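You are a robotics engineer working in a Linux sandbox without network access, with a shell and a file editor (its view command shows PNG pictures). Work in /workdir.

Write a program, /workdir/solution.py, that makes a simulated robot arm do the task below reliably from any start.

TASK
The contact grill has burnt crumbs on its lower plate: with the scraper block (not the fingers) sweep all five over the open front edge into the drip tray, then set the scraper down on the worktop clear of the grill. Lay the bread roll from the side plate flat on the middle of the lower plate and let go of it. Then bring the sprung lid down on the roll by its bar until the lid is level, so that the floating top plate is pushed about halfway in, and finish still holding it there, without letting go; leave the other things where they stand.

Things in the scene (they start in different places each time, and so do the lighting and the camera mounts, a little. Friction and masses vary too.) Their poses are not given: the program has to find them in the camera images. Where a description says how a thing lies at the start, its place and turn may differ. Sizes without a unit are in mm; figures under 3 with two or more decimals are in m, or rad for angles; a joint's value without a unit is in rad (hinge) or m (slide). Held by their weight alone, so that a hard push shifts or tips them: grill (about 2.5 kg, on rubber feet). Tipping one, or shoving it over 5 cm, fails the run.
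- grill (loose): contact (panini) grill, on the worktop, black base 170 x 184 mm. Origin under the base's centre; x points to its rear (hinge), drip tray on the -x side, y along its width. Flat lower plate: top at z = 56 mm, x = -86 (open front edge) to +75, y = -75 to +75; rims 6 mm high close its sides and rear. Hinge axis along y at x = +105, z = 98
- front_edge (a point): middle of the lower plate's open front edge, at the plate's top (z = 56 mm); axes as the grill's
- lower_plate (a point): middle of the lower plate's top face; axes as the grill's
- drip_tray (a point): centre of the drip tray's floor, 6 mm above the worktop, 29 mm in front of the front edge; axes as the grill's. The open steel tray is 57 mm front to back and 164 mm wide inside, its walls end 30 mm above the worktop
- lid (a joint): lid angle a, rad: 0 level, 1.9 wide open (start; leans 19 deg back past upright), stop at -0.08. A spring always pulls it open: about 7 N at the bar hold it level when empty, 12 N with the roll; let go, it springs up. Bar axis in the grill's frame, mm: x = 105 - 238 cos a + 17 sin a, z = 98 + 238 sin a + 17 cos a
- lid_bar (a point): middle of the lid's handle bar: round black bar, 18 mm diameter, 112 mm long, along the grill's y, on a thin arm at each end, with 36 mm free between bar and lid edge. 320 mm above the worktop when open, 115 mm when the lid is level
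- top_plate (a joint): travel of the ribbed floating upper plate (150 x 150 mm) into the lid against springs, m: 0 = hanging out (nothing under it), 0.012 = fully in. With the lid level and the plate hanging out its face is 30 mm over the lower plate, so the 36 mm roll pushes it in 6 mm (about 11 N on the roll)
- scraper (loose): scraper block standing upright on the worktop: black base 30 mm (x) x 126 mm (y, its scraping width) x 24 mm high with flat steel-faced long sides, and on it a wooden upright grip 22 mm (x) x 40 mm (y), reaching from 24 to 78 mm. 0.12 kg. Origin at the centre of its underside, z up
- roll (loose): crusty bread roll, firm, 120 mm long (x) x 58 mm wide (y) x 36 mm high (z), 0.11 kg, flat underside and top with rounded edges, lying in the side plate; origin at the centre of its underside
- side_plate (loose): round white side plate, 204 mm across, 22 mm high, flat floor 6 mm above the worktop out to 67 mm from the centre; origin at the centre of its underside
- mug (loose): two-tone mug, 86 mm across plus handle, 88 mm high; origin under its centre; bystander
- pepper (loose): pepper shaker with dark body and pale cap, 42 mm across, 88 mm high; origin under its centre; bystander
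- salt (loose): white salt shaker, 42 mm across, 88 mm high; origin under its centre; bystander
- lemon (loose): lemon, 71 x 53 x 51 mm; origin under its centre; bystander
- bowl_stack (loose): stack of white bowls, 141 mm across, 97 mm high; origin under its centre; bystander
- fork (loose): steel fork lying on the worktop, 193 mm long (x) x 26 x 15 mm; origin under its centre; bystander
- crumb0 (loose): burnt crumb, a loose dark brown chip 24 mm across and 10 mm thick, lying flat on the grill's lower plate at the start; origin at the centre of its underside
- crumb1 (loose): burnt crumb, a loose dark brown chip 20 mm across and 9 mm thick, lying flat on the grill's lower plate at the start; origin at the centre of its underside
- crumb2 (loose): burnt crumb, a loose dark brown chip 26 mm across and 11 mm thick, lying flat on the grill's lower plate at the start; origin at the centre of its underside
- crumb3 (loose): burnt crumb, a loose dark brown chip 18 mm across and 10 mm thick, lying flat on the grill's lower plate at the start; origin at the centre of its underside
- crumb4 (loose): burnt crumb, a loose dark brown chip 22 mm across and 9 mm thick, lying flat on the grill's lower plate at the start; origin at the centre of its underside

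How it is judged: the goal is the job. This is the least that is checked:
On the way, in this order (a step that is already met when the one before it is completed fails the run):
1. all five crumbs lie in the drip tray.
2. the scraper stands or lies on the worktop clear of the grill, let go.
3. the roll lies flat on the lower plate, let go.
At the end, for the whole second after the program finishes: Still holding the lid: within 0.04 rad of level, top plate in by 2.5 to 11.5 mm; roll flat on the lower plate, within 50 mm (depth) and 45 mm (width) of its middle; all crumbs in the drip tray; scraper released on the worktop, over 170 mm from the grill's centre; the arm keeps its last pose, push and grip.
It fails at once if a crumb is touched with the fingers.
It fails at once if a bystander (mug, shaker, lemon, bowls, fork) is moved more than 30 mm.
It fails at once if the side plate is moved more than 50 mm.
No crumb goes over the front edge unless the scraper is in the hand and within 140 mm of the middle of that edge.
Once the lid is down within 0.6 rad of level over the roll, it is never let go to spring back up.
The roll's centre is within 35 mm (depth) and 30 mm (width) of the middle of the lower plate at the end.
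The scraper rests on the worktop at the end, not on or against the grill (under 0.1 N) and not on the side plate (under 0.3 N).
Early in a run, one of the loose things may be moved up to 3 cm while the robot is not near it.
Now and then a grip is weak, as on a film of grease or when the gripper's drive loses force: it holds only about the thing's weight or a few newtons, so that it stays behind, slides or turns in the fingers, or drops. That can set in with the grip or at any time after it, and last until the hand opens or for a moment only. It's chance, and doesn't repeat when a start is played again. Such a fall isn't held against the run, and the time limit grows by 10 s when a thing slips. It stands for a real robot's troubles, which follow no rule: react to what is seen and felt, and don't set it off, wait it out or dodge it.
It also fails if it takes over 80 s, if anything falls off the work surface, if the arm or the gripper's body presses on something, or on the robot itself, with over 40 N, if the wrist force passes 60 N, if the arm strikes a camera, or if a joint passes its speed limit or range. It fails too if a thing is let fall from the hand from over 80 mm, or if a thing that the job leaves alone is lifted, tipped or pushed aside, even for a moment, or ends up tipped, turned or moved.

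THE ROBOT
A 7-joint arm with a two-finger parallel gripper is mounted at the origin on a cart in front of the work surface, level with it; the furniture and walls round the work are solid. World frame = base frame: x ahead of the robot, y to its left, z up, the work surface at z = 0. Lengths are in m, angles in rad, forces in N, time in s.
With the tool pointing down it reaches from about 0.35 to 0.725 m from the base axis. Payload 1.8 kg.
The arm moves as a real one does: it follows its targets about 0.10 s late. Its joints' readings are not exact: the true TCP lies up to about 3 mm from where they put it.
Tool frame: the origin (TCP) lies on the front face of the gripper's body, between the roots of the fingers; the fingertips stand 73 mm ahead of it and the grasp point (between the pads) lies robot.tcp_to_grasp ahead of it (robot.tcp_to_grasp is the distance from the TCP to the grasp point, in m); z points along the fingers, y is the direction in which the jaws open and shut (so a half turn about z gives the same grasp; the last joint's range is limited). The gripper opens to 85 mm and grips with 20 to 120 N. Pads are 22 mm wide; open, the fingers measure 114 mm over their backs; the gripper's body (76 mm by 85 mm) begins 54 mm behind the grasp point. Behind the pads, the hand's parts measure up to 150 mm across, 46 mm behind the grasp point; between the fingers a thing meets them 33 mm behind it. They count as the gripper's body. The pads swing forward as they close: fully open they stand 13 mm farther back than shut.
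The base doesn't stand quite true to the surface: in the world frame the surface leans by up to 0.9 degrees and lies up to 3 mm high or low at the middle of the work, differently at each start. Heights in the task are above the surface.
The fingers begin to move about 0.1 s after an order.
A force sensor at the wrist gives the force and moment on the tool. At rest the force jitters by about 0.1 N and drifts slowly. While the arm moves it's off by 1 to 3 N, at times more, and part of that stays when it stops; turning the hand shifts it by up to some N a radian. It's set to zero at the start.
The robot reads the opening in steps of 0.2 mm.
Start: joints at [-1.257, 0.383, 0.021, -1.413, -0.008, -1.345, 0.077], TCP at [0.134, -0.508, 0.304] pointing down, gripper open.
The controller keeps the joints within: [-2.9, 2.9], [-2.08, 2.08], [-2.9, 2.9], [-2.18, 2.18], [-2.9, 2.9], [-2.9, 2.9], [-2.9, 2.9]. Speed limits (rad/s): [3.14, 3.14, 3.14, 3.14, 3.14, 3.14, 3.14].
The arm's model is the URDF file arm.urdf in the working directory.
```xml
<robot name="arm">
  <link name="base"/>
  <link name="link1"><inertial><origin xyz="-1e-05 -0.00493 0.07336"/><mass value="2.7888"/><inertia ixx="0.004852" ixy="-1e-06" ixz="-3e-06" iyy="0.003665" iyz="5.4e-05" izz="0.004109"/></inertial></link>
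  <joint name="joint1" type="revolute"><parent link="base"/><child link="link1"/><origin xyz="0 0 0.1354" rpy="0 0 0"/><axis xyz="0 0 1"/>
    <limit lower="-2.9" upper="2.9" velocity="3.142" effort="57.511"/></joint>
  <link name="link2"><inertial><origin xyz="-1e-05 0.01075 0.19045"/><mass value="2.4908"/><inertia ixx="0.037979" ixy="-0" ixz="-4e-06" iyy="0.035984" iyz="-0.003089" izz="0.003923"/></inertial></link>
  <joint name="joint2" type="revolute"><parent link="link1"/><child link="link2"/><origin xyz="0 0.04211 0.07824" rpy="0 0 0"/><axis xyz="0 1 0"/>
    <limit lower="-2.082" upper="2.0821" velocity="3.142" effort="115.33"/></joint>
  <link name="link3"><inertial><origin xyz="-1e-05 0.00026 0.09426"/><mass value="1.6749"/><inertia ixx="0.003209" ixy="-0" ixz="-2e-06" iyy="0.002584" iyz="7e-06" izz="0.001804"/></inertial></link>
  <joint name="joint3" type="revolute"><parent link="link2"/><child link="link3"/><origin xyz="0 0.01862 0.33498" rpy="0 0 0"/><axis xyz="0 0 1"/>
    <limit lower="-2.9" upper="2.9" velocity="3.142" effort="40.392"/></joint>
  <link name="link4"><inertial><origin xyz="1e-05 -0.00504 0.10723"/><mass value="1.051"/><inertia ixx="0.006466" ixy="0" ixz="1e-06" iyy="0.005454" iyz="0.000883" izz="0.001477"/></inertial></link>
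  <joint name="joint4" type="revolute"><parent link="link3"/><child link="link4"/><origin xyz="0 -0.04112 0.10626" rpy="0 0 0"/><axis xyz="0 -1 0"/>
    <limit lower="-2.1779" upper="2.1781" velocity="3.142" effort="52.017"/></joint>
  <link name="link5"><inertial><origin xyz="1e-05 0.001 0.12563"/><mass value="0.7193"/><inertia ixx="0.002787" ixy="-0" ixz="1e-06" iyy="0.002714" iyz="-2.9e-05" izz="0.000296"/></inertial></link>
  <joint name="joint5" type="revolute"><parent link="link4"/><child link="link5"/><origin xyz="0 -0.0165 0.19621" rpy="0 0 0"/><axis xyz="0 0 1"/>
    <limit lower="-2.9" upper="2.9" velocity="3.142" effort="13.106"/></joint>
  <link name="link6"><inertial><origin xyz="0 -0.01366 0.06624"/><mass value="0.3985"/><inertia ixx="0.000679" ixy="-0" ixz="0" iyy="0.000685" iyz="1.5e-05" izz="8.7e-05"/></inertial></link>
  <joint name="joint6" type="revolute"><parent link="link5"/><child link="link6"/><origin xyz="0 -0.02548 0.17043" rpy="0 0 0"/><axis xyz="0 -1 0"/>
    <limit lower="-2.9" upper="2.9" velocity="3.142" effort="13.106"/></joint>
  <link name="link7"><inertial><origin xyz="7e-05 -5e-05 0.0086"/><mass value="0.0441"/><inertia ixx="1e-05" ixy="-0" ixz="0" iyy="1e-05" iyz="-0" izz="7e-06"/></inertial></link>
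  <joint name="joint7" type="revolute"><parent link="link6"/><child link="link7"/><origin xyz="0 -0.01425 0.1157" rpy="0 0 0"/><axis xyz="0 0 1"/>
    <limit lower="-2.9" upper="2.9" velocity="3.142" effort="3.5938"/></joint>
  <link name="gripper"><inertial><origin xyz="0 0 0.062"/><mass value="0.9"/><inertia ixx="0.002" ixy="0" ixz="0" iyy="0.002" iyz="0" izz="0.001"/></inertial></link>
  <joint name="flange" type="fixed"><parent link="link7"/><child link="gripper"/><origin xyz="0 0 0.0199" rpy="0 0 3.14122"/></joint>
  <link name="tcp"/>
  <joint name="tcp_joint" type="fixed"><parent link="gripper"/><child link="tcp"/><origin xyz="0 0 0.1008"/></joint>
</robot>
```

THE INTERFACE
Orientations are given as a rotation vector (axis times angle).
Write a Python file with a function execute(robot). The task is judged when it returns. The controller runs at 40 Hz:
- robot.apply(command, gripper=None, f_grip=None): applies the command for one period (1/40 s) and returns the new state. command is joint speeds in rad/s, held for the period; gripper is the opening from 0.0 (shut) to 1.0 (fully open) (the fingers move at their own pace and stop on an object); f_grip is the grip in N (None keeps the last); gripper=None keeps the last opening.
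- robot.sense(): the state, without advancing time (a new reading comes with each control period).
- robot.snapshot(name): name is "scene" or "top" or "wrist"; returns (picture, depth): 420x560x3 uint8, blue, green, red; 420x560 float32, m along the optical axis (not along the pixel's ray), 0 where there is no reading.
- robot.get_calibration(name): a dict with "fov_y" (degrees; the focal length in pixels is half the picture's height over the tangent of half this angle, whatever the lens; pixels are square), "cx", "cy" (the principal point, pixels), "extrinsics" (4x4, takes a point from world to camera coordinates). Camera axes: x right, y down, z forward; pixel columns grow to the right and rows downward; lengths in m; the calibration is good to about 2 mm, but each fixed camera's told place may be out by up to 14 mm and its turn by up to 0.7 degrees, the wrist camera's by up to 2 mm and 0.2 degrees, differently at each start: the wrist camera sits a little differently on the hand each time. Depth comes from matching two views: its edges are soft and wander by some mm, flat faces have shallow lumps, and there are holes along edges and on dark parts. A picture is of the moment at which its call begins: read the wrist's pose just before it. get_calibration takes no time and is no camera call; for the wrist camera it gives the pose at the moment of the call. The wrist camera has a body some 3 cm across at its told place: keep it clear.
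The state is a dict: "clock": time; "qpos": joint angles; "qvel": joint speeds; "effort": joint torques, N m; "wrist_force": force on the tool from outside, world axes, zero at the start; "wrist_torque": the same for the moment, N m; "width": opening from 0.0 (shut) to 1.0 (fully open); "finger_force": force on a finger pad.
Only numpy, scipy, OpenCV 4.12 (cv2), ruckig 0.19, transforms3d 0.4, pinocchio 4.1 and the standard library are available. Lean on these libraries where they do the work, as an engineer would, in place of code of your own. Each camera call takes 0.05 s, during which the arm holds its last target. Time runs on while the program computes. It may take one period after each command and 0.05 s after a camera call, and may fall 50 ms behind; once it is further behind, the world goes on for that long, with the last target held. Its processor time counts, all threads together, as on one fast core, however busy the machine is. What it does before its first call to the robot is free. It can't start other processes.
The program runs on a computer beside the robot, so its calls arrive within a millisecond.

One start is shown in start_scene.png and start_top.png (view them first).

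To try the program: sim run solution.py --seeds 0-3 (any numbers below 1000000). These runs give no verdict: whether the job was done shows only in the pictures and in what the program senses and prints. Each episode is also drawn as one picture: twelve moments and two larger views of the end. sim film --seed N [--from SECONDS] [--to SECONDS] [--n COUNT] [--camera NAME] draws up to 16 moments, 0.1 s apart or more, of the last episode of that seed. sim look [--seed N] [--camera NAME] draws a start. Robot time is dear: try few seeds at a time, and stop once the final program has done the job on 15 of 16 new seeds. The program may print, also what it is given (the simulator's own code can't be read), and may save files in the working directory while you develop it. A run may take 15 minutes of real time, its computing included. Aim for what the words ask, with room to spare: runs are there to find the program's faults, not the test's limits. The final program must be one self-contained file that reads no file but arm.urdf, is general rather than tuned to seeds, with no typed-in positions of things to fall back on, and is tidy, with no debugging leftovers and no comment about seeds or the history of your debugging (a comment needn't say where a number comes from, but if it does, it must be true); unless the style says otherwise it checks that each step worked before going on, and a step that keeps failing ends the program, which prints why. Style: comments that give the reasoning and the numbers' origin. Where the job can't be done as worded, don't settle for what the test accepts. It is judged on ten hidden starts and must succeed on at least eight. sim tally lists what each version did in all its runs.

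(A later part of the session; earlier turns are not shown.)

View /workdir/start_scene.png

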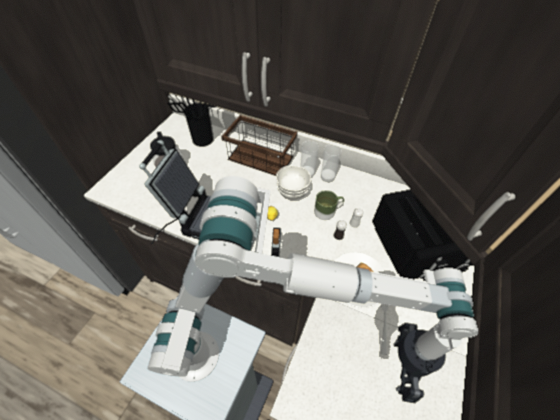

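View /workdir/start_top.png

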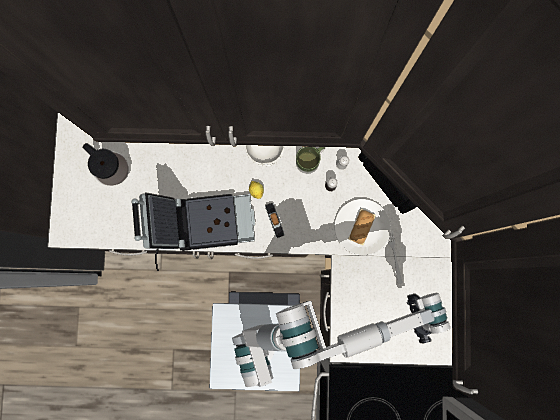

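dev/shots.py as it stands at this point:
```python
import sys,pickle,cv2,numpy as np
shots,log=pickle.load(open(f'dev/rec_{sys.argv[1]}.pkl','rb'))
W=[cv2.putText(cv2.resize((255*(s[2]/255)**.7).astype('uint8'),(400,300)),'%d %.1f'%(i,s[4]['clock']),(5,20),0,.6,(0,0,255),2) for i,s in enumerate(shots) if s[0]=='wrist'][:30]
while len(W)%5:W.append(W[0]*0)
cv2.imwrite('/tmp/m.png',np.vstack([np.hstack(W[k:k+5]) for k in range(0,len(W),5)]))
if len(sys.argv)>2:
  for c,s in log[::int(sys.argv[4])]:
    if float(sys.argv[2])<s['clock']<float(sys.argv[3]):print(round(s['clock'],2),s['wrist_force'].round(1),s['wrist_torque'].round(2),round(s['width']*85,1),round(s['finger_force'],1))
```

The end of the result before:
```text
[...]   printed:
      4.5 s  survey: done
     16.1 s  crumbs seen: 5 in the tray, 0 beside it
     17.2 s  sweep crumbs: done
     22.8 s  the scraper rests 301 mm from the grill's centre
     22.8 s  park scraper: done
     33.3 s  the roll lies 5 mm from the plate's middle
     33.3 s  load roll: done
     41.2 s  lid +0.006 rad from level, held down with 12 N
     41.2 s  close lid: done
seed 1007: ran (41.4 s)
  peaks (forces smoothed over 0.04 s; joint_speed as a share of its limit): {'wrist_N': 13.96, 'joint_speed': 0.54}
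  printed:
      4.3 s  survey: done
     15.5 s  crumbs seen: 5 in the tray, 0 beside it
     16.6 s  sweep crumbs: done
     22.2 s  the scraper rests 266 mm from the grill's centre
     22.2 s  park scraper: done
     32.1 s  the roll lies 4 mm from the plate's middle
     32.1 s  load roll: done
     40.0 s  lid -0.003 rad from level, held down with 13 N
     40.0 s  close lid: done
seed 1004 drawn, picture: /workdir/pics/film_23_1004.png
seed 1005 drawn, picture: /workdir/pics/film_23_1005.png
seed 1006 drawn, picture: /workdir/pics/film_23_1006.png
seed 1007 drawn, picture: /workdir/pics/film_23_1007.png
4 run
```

```bash
cd /workdir; sim run solution.py --seeds 1008-1013 | grep -v -e 'survey: done' -e 'crumbs: done' -e 'scraper: done' -e 'roll: done' -e drawn
cat > dev/cmp.py <<'E'
import sys,glob,subprocess,cv2,numpy as np
R=[]
for s in range(int(sys.argv[1]),int(sys.argv[2])+1):
    a=cv2.imread(subprocess.check_output(['sim','look','--seed',str(s),'--camera','top'],text=True).split()[-1]);a=cv2.resize(a,(600,450))
    f=cv2.imread(sorted(glob.glob(f'pics/film_*_{s}.png'))[-1]);b=f[675:,600:];c=np.s_[140:330,110:470]
    r=np.hstack([a[c],b[c],cv2.resize(f[675:,:600],(253,190))]);R.append(cv2.putText(r,str(s),(5,180),0,.6,(0,0,255),2))
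cv2.imwrite('/tmp/m.png',np.vstack([np.hstack(R[i:i+2]) for i in range(0,len(R),2)]))
E
python3 dev/cmp.py 1004 1013
```

View /tmp/m.png

```text
seed 1008: ran (50.13 s)
  peaks (forces smoothed over 0.04 s; joint_speed as a share of its limit): {'wrist_N': 14.54, 'joint_speed': 0.53}
  printed:
      9.2 s  sweep crumbs: the grip has gone weak
     12.4 s  the scraper was put down again
     23.1 s  crumbs seen: 5 in the tray, 0 beside it
     30.0 s  the scraper rests 376 mm from the grill's centre
     40.9 s  the roll lies 3 mm from the plate's middle
     48.8 s  lid +0.005 rad from level, held down with 13 N
     48.8 s  close lid: done
seed 1009: ran (43.48 s, 0.05 s of it while the program computed)
  peaks (forces smoothed over 0.04 s; joint_speed as a share of its limit): {'wrist_N': 14.15, 'joint_speed': 0.55}
  printed:
     16.1 s  crumbs seen: 5 in the tray, 0 beside it
     23.0 s  the scraper rests 379 mm from the grill's centre
     33.5 s  the roll lies 5 mm from the plate's middle
     41.5 s  lid +0.013 rad from level, held down with 12 N
     42.1 s  lid +0.001 rad from level, held down with 12 N
     42.1 s  close lid: done
seed 1010: ran (55.85 s)
  peaks (forces smoothed over 0.04 s; joint_speed as a share of its limit): {'wrist_N': 13.8, 'joint_speed': 0.55}
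  printed:
      8.5 s  sweep crumbs: the grip has gone weak
     10.8 s  the scraper was put down again
     17.4 s  sweep crumbs: the grip has gone weak
     19.8 s  the scraper was put down again
     28.5 s  crumbs seen: 5 in the tray, 0 beside it
     35.0 s  the scraper rests 222 mm from the grill's centre
     45.9 s  the roll lies 1 mm from the plate's middle
     53.9 s  lid +0.008 rad from level, held down with 13 N
     54.5 s  lid -0.002 rad from level, held down with 12 N
     54.5 s  close lid: done
seed 1011: ran (42.23 s, 0.06 s of it while the program computed)
  peaks (forces smoothed over 0.04 s; joint_speed as a share of its limit): {'wrist_N': 14.16, 'joint_speed': 0.54}
  printed:
     15.8 s  crumbs seen: 5 in the tray, 0 beside it
     22.4 s  the scraper rests 290 mm from the grill's centre
     32.9 s  the roll lies 3 mm from the plate's middle
     40.9 s  lid +0.005 rad from level, held down with 12 N
     40.9 s  close lid: done
seed 1012: ran (43.77 s, 0.07 s of it while the program computed)
  peaks (forces smoothed over 0.04 s; joint_speed as a share of its limit): {'wrist_N': 14.12, 'joint_speed': 0.54}
  printed:
     16.0 s  crumbs seen: 4 in the tray, 0 beside it
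     22.9 s  the scraper rests 366 mm from the grill's centre
     29.4 s  load roll: the grip has gone weak
     34.4 s  the roll lies 8 mm from the plate's middle
     42.4 s  lid +0.007 rad from level, held down with 12 N
     42.4 s  close lid: done
seed 1013: ran (43.18 s)
  peaks (forces smoothed over 0.04 s; joint_speed as a share of its limit): {'wrist_N': 14.58, 'joint_speed': 0.55}
  printed:
     15.7 s  crumbs seen: 5 in the tray, 0 beside it
     22.5 s  the scraper rests 267 mm from the grill's centre
     33.2 s  the roll lies 4 mm from the plate's middle
     41.1 s  lid +0.012 rad from level, held down with 12 N
     41.8 s  lid +0.001 rad from level, held down with 12 N
     41.8 s  close lid: done
6 run
```

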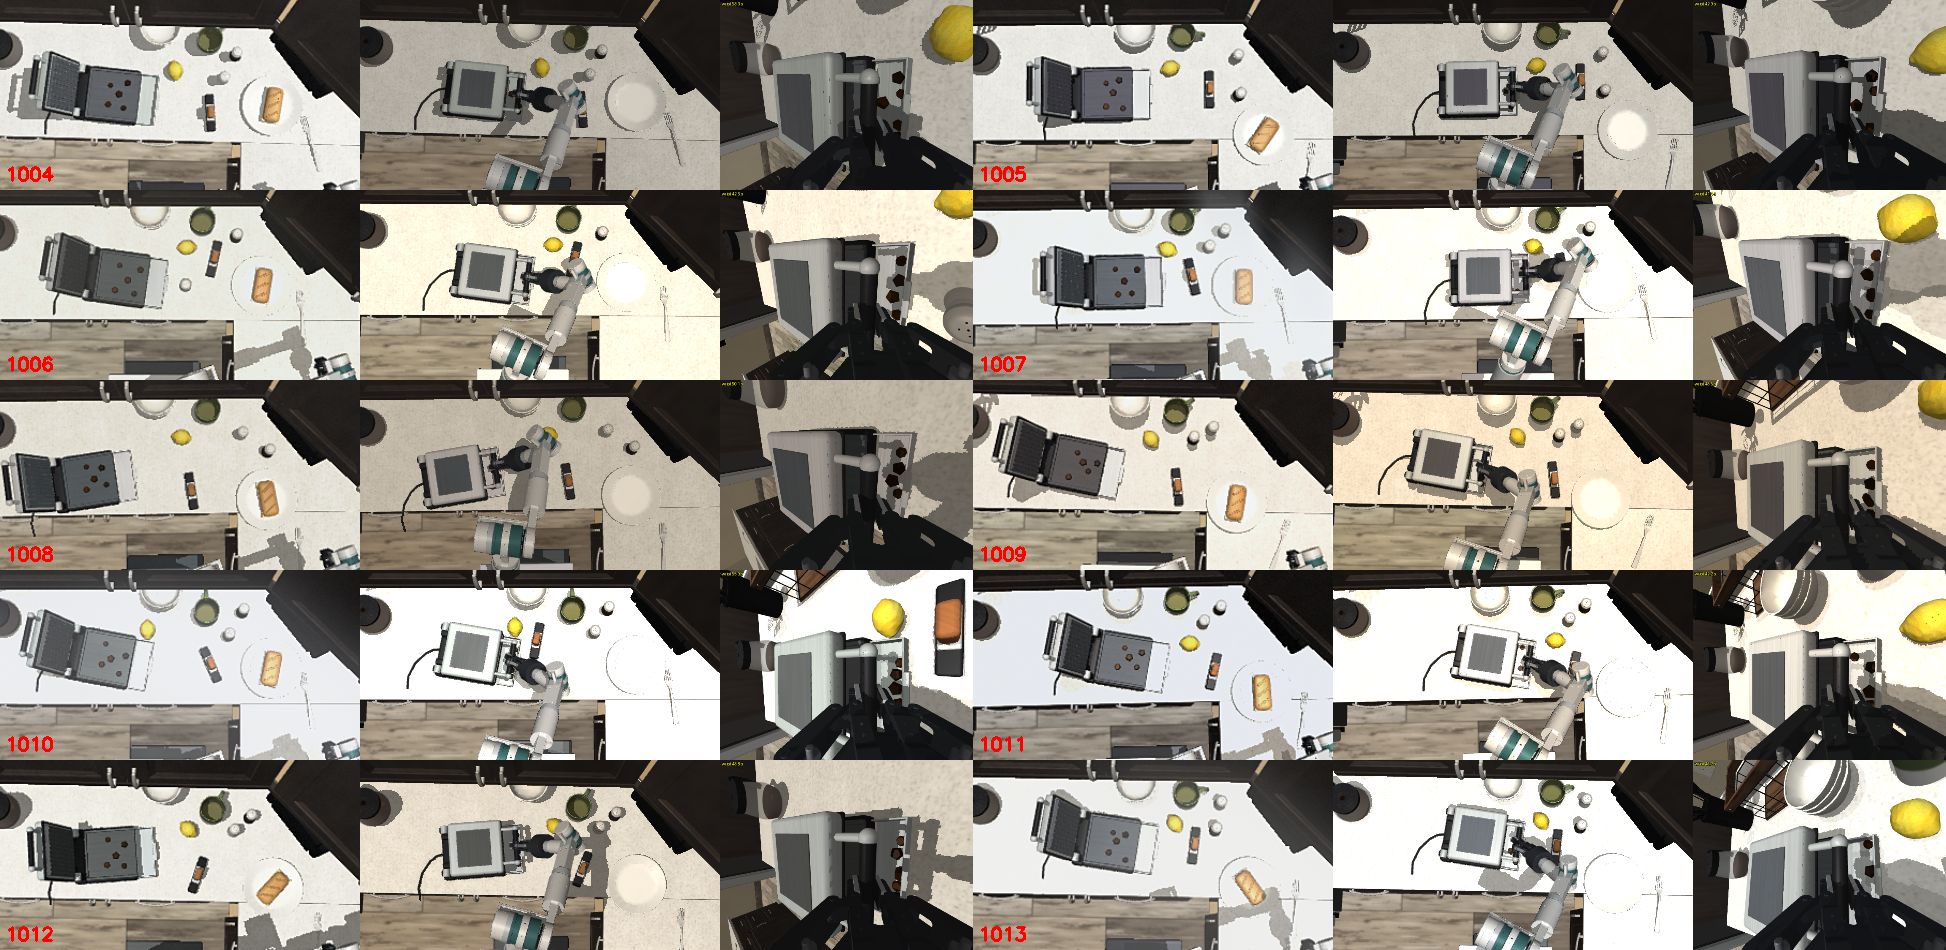

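```bash
cd /workdir; a=$(sim film --seed 1012 --from 15.9 --to 17.1 --n 2 --camera wrist|cut -d' ' -f2); b=$(sim film --seed 1006 --from 39.2 --to 42.4 --n 6 --camera wrist|cut -d' ' -f2); python3 -c "
import cv2,numpy as np
cv2.imwrite('/tmp/m2.png',np.vstack([cv2.resize(i,(1500,1500*i.shape[0]//i.shape[1])) for i in map(cv2.imread,('$a','$b'))]))"
sim run solution.py --seeds 1014-1019 | grep -v -e 'survey: done' -e 'crumbs: done' -e 'scraper: done' -e 'roll: done' -e drawn; python3 dev/cmp.py 1014 1019
```

View /tmp/m2.png

View /tmp/m.png

```text
seed 1014: ran (43.25 s, 0.05 s of it while the program computed)
  peaks (forces smoothed over 0.04 s; joint_speed as a share of its limit): {'wrist_N': 14.36, 'joint_speed': 0.54}
  printed:
     16.1 s  crumbs seen: 5 in the tray, 0 beside it
     22.9 s  the scraper rests 353 mm from the grill's centre
     33.3 s  the roll lies 5 mm from the plate's middle
     41.2 s  lid +0.010 rad from level, held down with 13 N
     41.9 s  lid -0.001 rad from level, held down with 13 N
     41.9 s  close lid: done
seed 1015: ran (43.08 s)
  peaks (forces smoothed over 0.04 s; joint_speed as a share of its limit): {'wrist_N': 14.04, 'joint_speed': 0.56}
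  printed:
     16.0 s  crumbs seen: 5 in the tray, 0 beside it
     22.9 s  the scraper rests 366 mm from the grill's centre
     33.8 s  the roll lies 2 mm from the plate's middle
     41.7 s  lid -0.004 rad from level, held down with 11 N
     41.7 s  close lid: done
seed 1016: ran (43.69 s, 0.07 s of it while the program computed)
  peaks (forces smoothed over 0.04 s; joint_speed as a share of its limit): {'wrist_N': 14.32, 'joint_speed': 0.54}
  printed:
     16.0 s  crumbs seen: 5 in the tray, 0 beside it
     23.7 s  the scraper rests 391 mm from the grill's centre
     34.4 s  the roll lies 3 mm from the plate's middle
     42.3 s  lid +0.004 rad from level, held down with 12 N
     42.3 s  close lid: done
seed 1017: ran (43.03 s)
  peaks (forces smoothed over 0.04 s; joint_speed as a share of its limit): {'wrist_N': 14.32, 'joint_speed': 0.55}
  printed:
     16.2 s  crumbs seen: 5 in the tray, 0 beside it
     23.2 s  the scraper rests 403 mm from the grill's centre
     33.8 s  the roll lies 2 mm from the plate's middle
     41.7 s  lid +0.003 rad from level, held down with 13 N
     41.7 s  close lid: done
seed 1018: ran (49.05 s)
  peaks (forces smoothed over 0.04 s; joint_speed as a share of its limit): {'wrist_N': 13.75, 'joint_speed': 0.55}
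  printed:
     16.2 s  crumbs seen: 5 in the tray, 0 beside it
     22.9 s  the scraper rests 323 mm from the grill's centre
     27.6 s  load roll: the grip has gone weak
     30.1 s  the roll was put down again
     39.8 s  the roll lies 2 mm from the plate's middle
     47.7 s  lid -0.005 rad from level, held down with 13 N
     47.7 s  close lid: done
seed 1019: ran (47.53 s)
  peaks (forces smoothed over 0.04 s; joint_speed as a share of its limit): {'wrist_N': 13.75, 'joint_speed': 0.55}
  printed:
      8.3 s  sweep crumbs: the grip has gone weak
     10.8 s  the scraper was put down again
     21.1 s  crumbs seen: 5 in the tray, 0 beside it
     27.9 s  the scraper rests 282 mm from the grill's centre
     38.2 s  the roll lies 1 mm from the plate's middle
     46.2 s  lid -0.002 rad from level, held down with 13 N
     46.2 s  close lid: done
6 run
```

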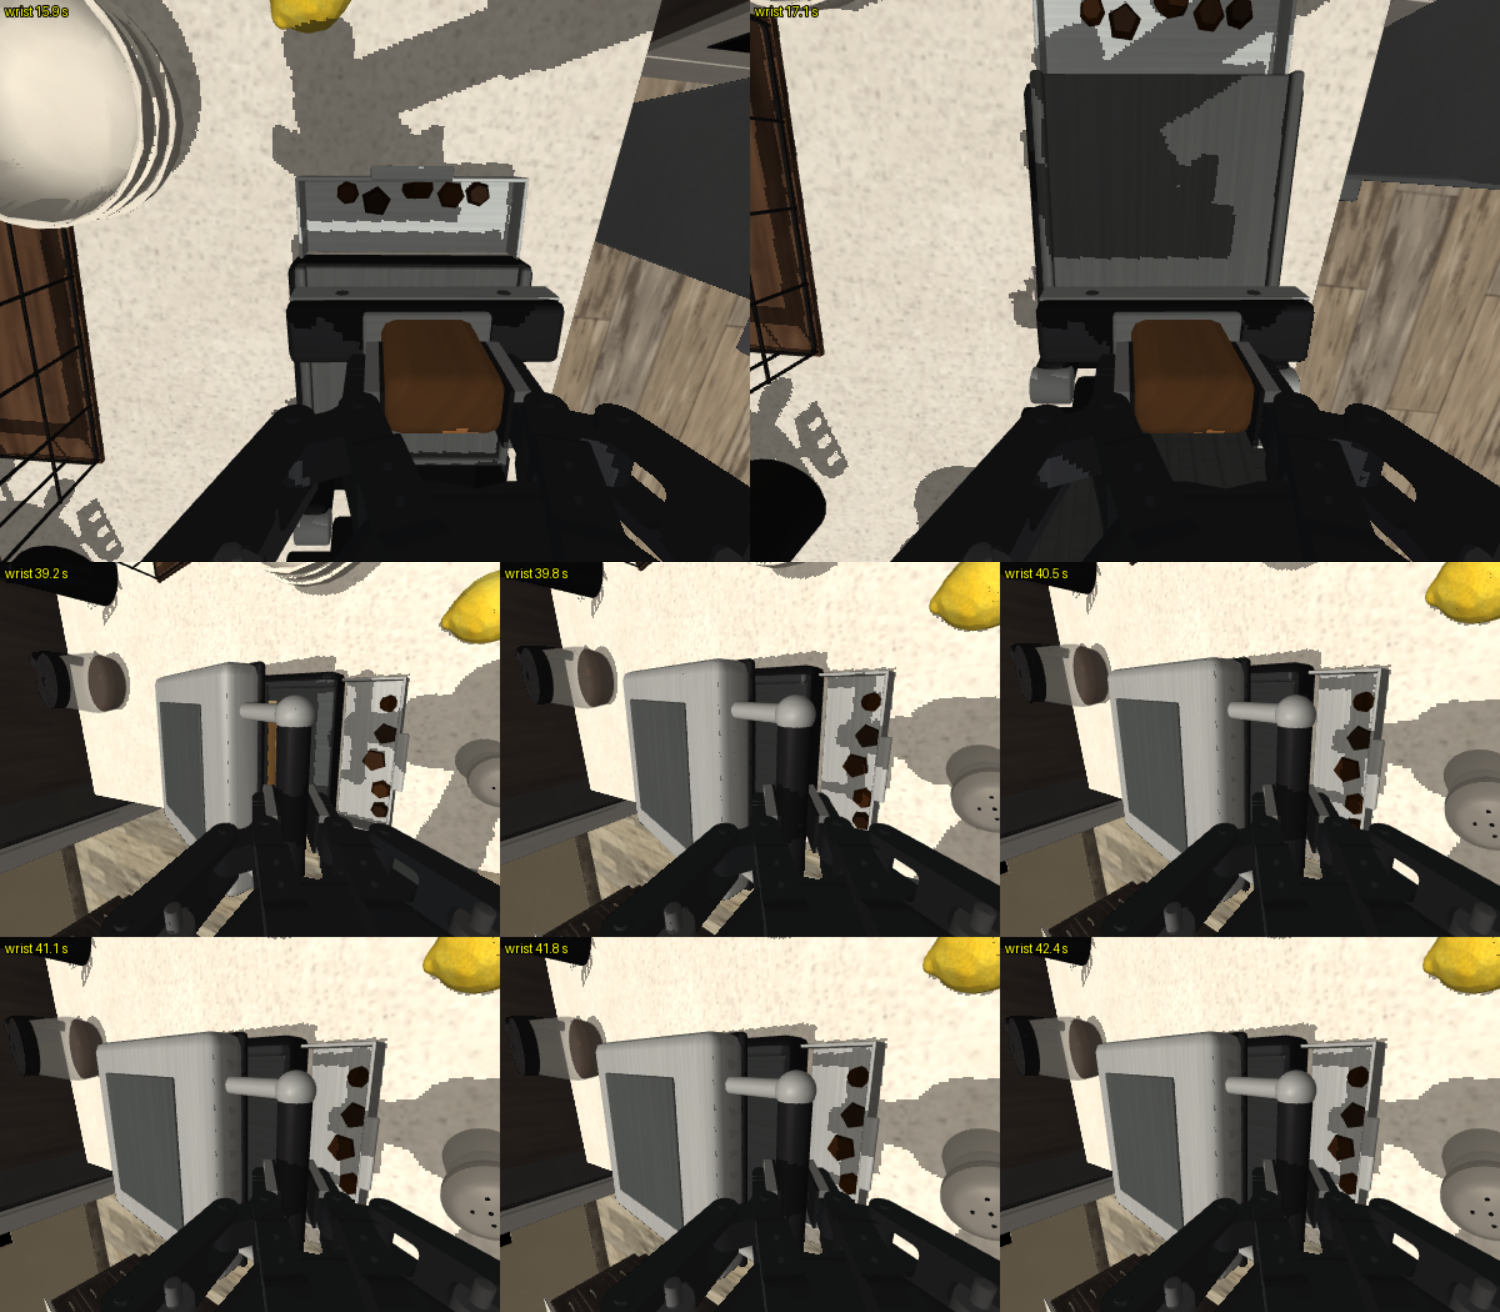

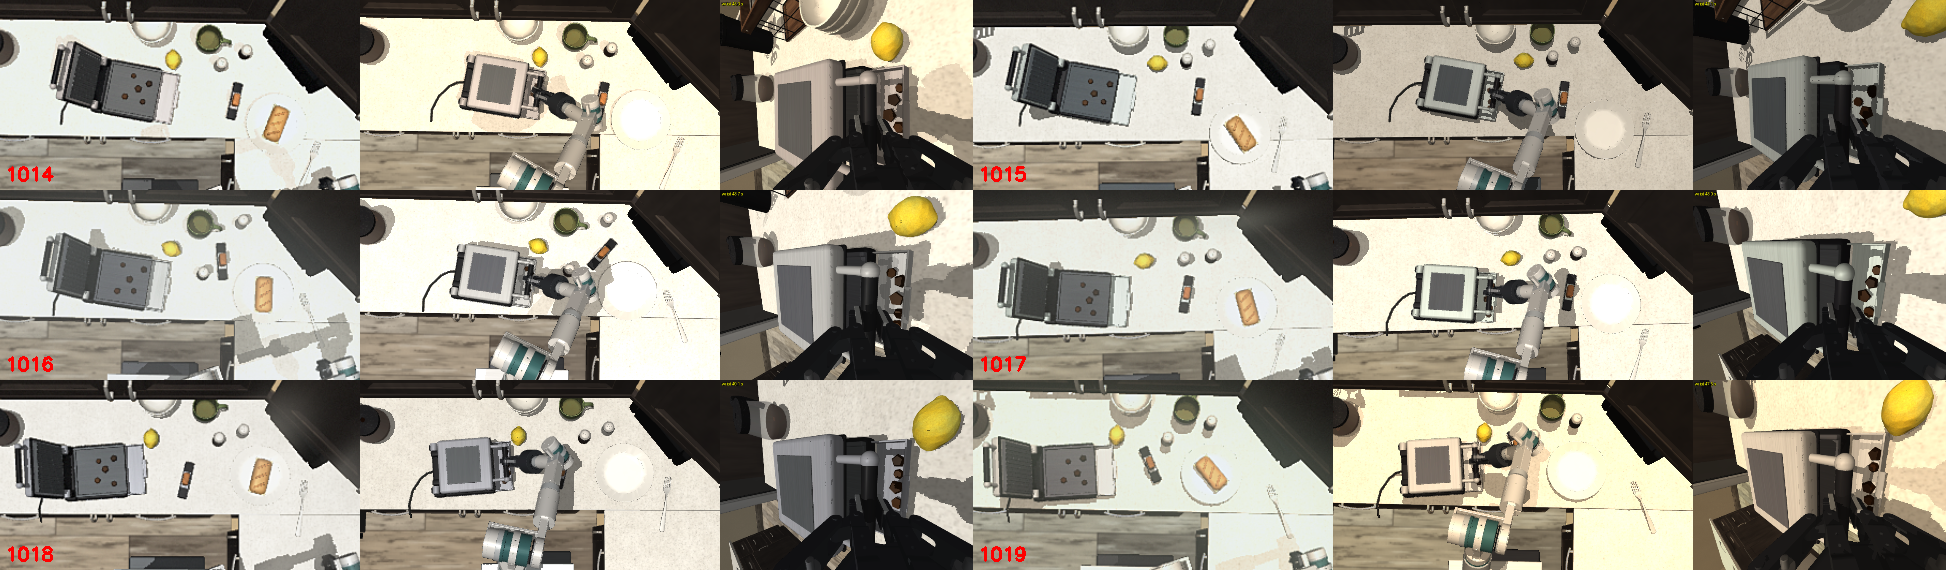

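```bash
cd /workdir; cp $(sim film --seed 1016 --from 22.2 --to 24.6 --n 4 --camera wrist|cut -d' ' -f2) /tmp/m.png; sim tally; grep -n -i -e 'print(' -e seed -e DBG -e 'open(' solution.py; rm -f dev/*.pkl
```

View /tmp/m.png

```text
version 1, dev/probe.py: 1 runs, on seeds 4; peak wrist force 0 N, highest fall 0 mm, largest shift of a thing to be left alone 0 mm
version 2, dev/run.py: 2 runs, on seeds 4,25; peak wrist force 2 N, highest fall 0 mm, largest shift of a thing to be left alone 0 mm
version 3, dev/run.py: 1 runs, on seeds 0; peak wrist force 15 N, highest fall 28 mm, largest shift of a thing to be left alone 0 mm
version 4, dev/run.py: 4 runs, on seeds 4,15,25,44; peak wrist force 15 N, highest fall 29 mm, largest shift of a thing to be left alone 0 mm
version 5, dev/run.py: 2 runs, on seeds 12,18; peak wrist force 28 N, highest fall 96 mm, largest shift of a thing to be left alone 45 mm
version 6, dev/run.py: 2 runs, on seeds 3,16; peak wrist force 14 N, highest fall 29 mm, largest shift of a thing to be left alone 16 mm
version 7, dev/run.py: 2 runs, on seeds 8,40; peak wrist force 24 N, highest fall 50 mm, largest shift of a thing to be left alone 0 mm
version 8, dev/run.py: 1 runs, on seeds 4; peak wrist force 15 N, highest fall 23 mm, largest shift of a thing to be left alone 0 mm
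version 9, solution.py: 4 runs, on seeds 1000-1003; peak wrist force 2 N, highest fall 0 mm, largest shift of a thing to be left alone 0 mm
version 10, solution.py as it stands: 16 runs, on seeds 1004-1019; peak wrist force 15 N, highest fall 31 mm, largest shift of a thing to be left alone 4 mm
465:        print(f"{self.arm.state['clock']:5.1f} s  {text}")
```

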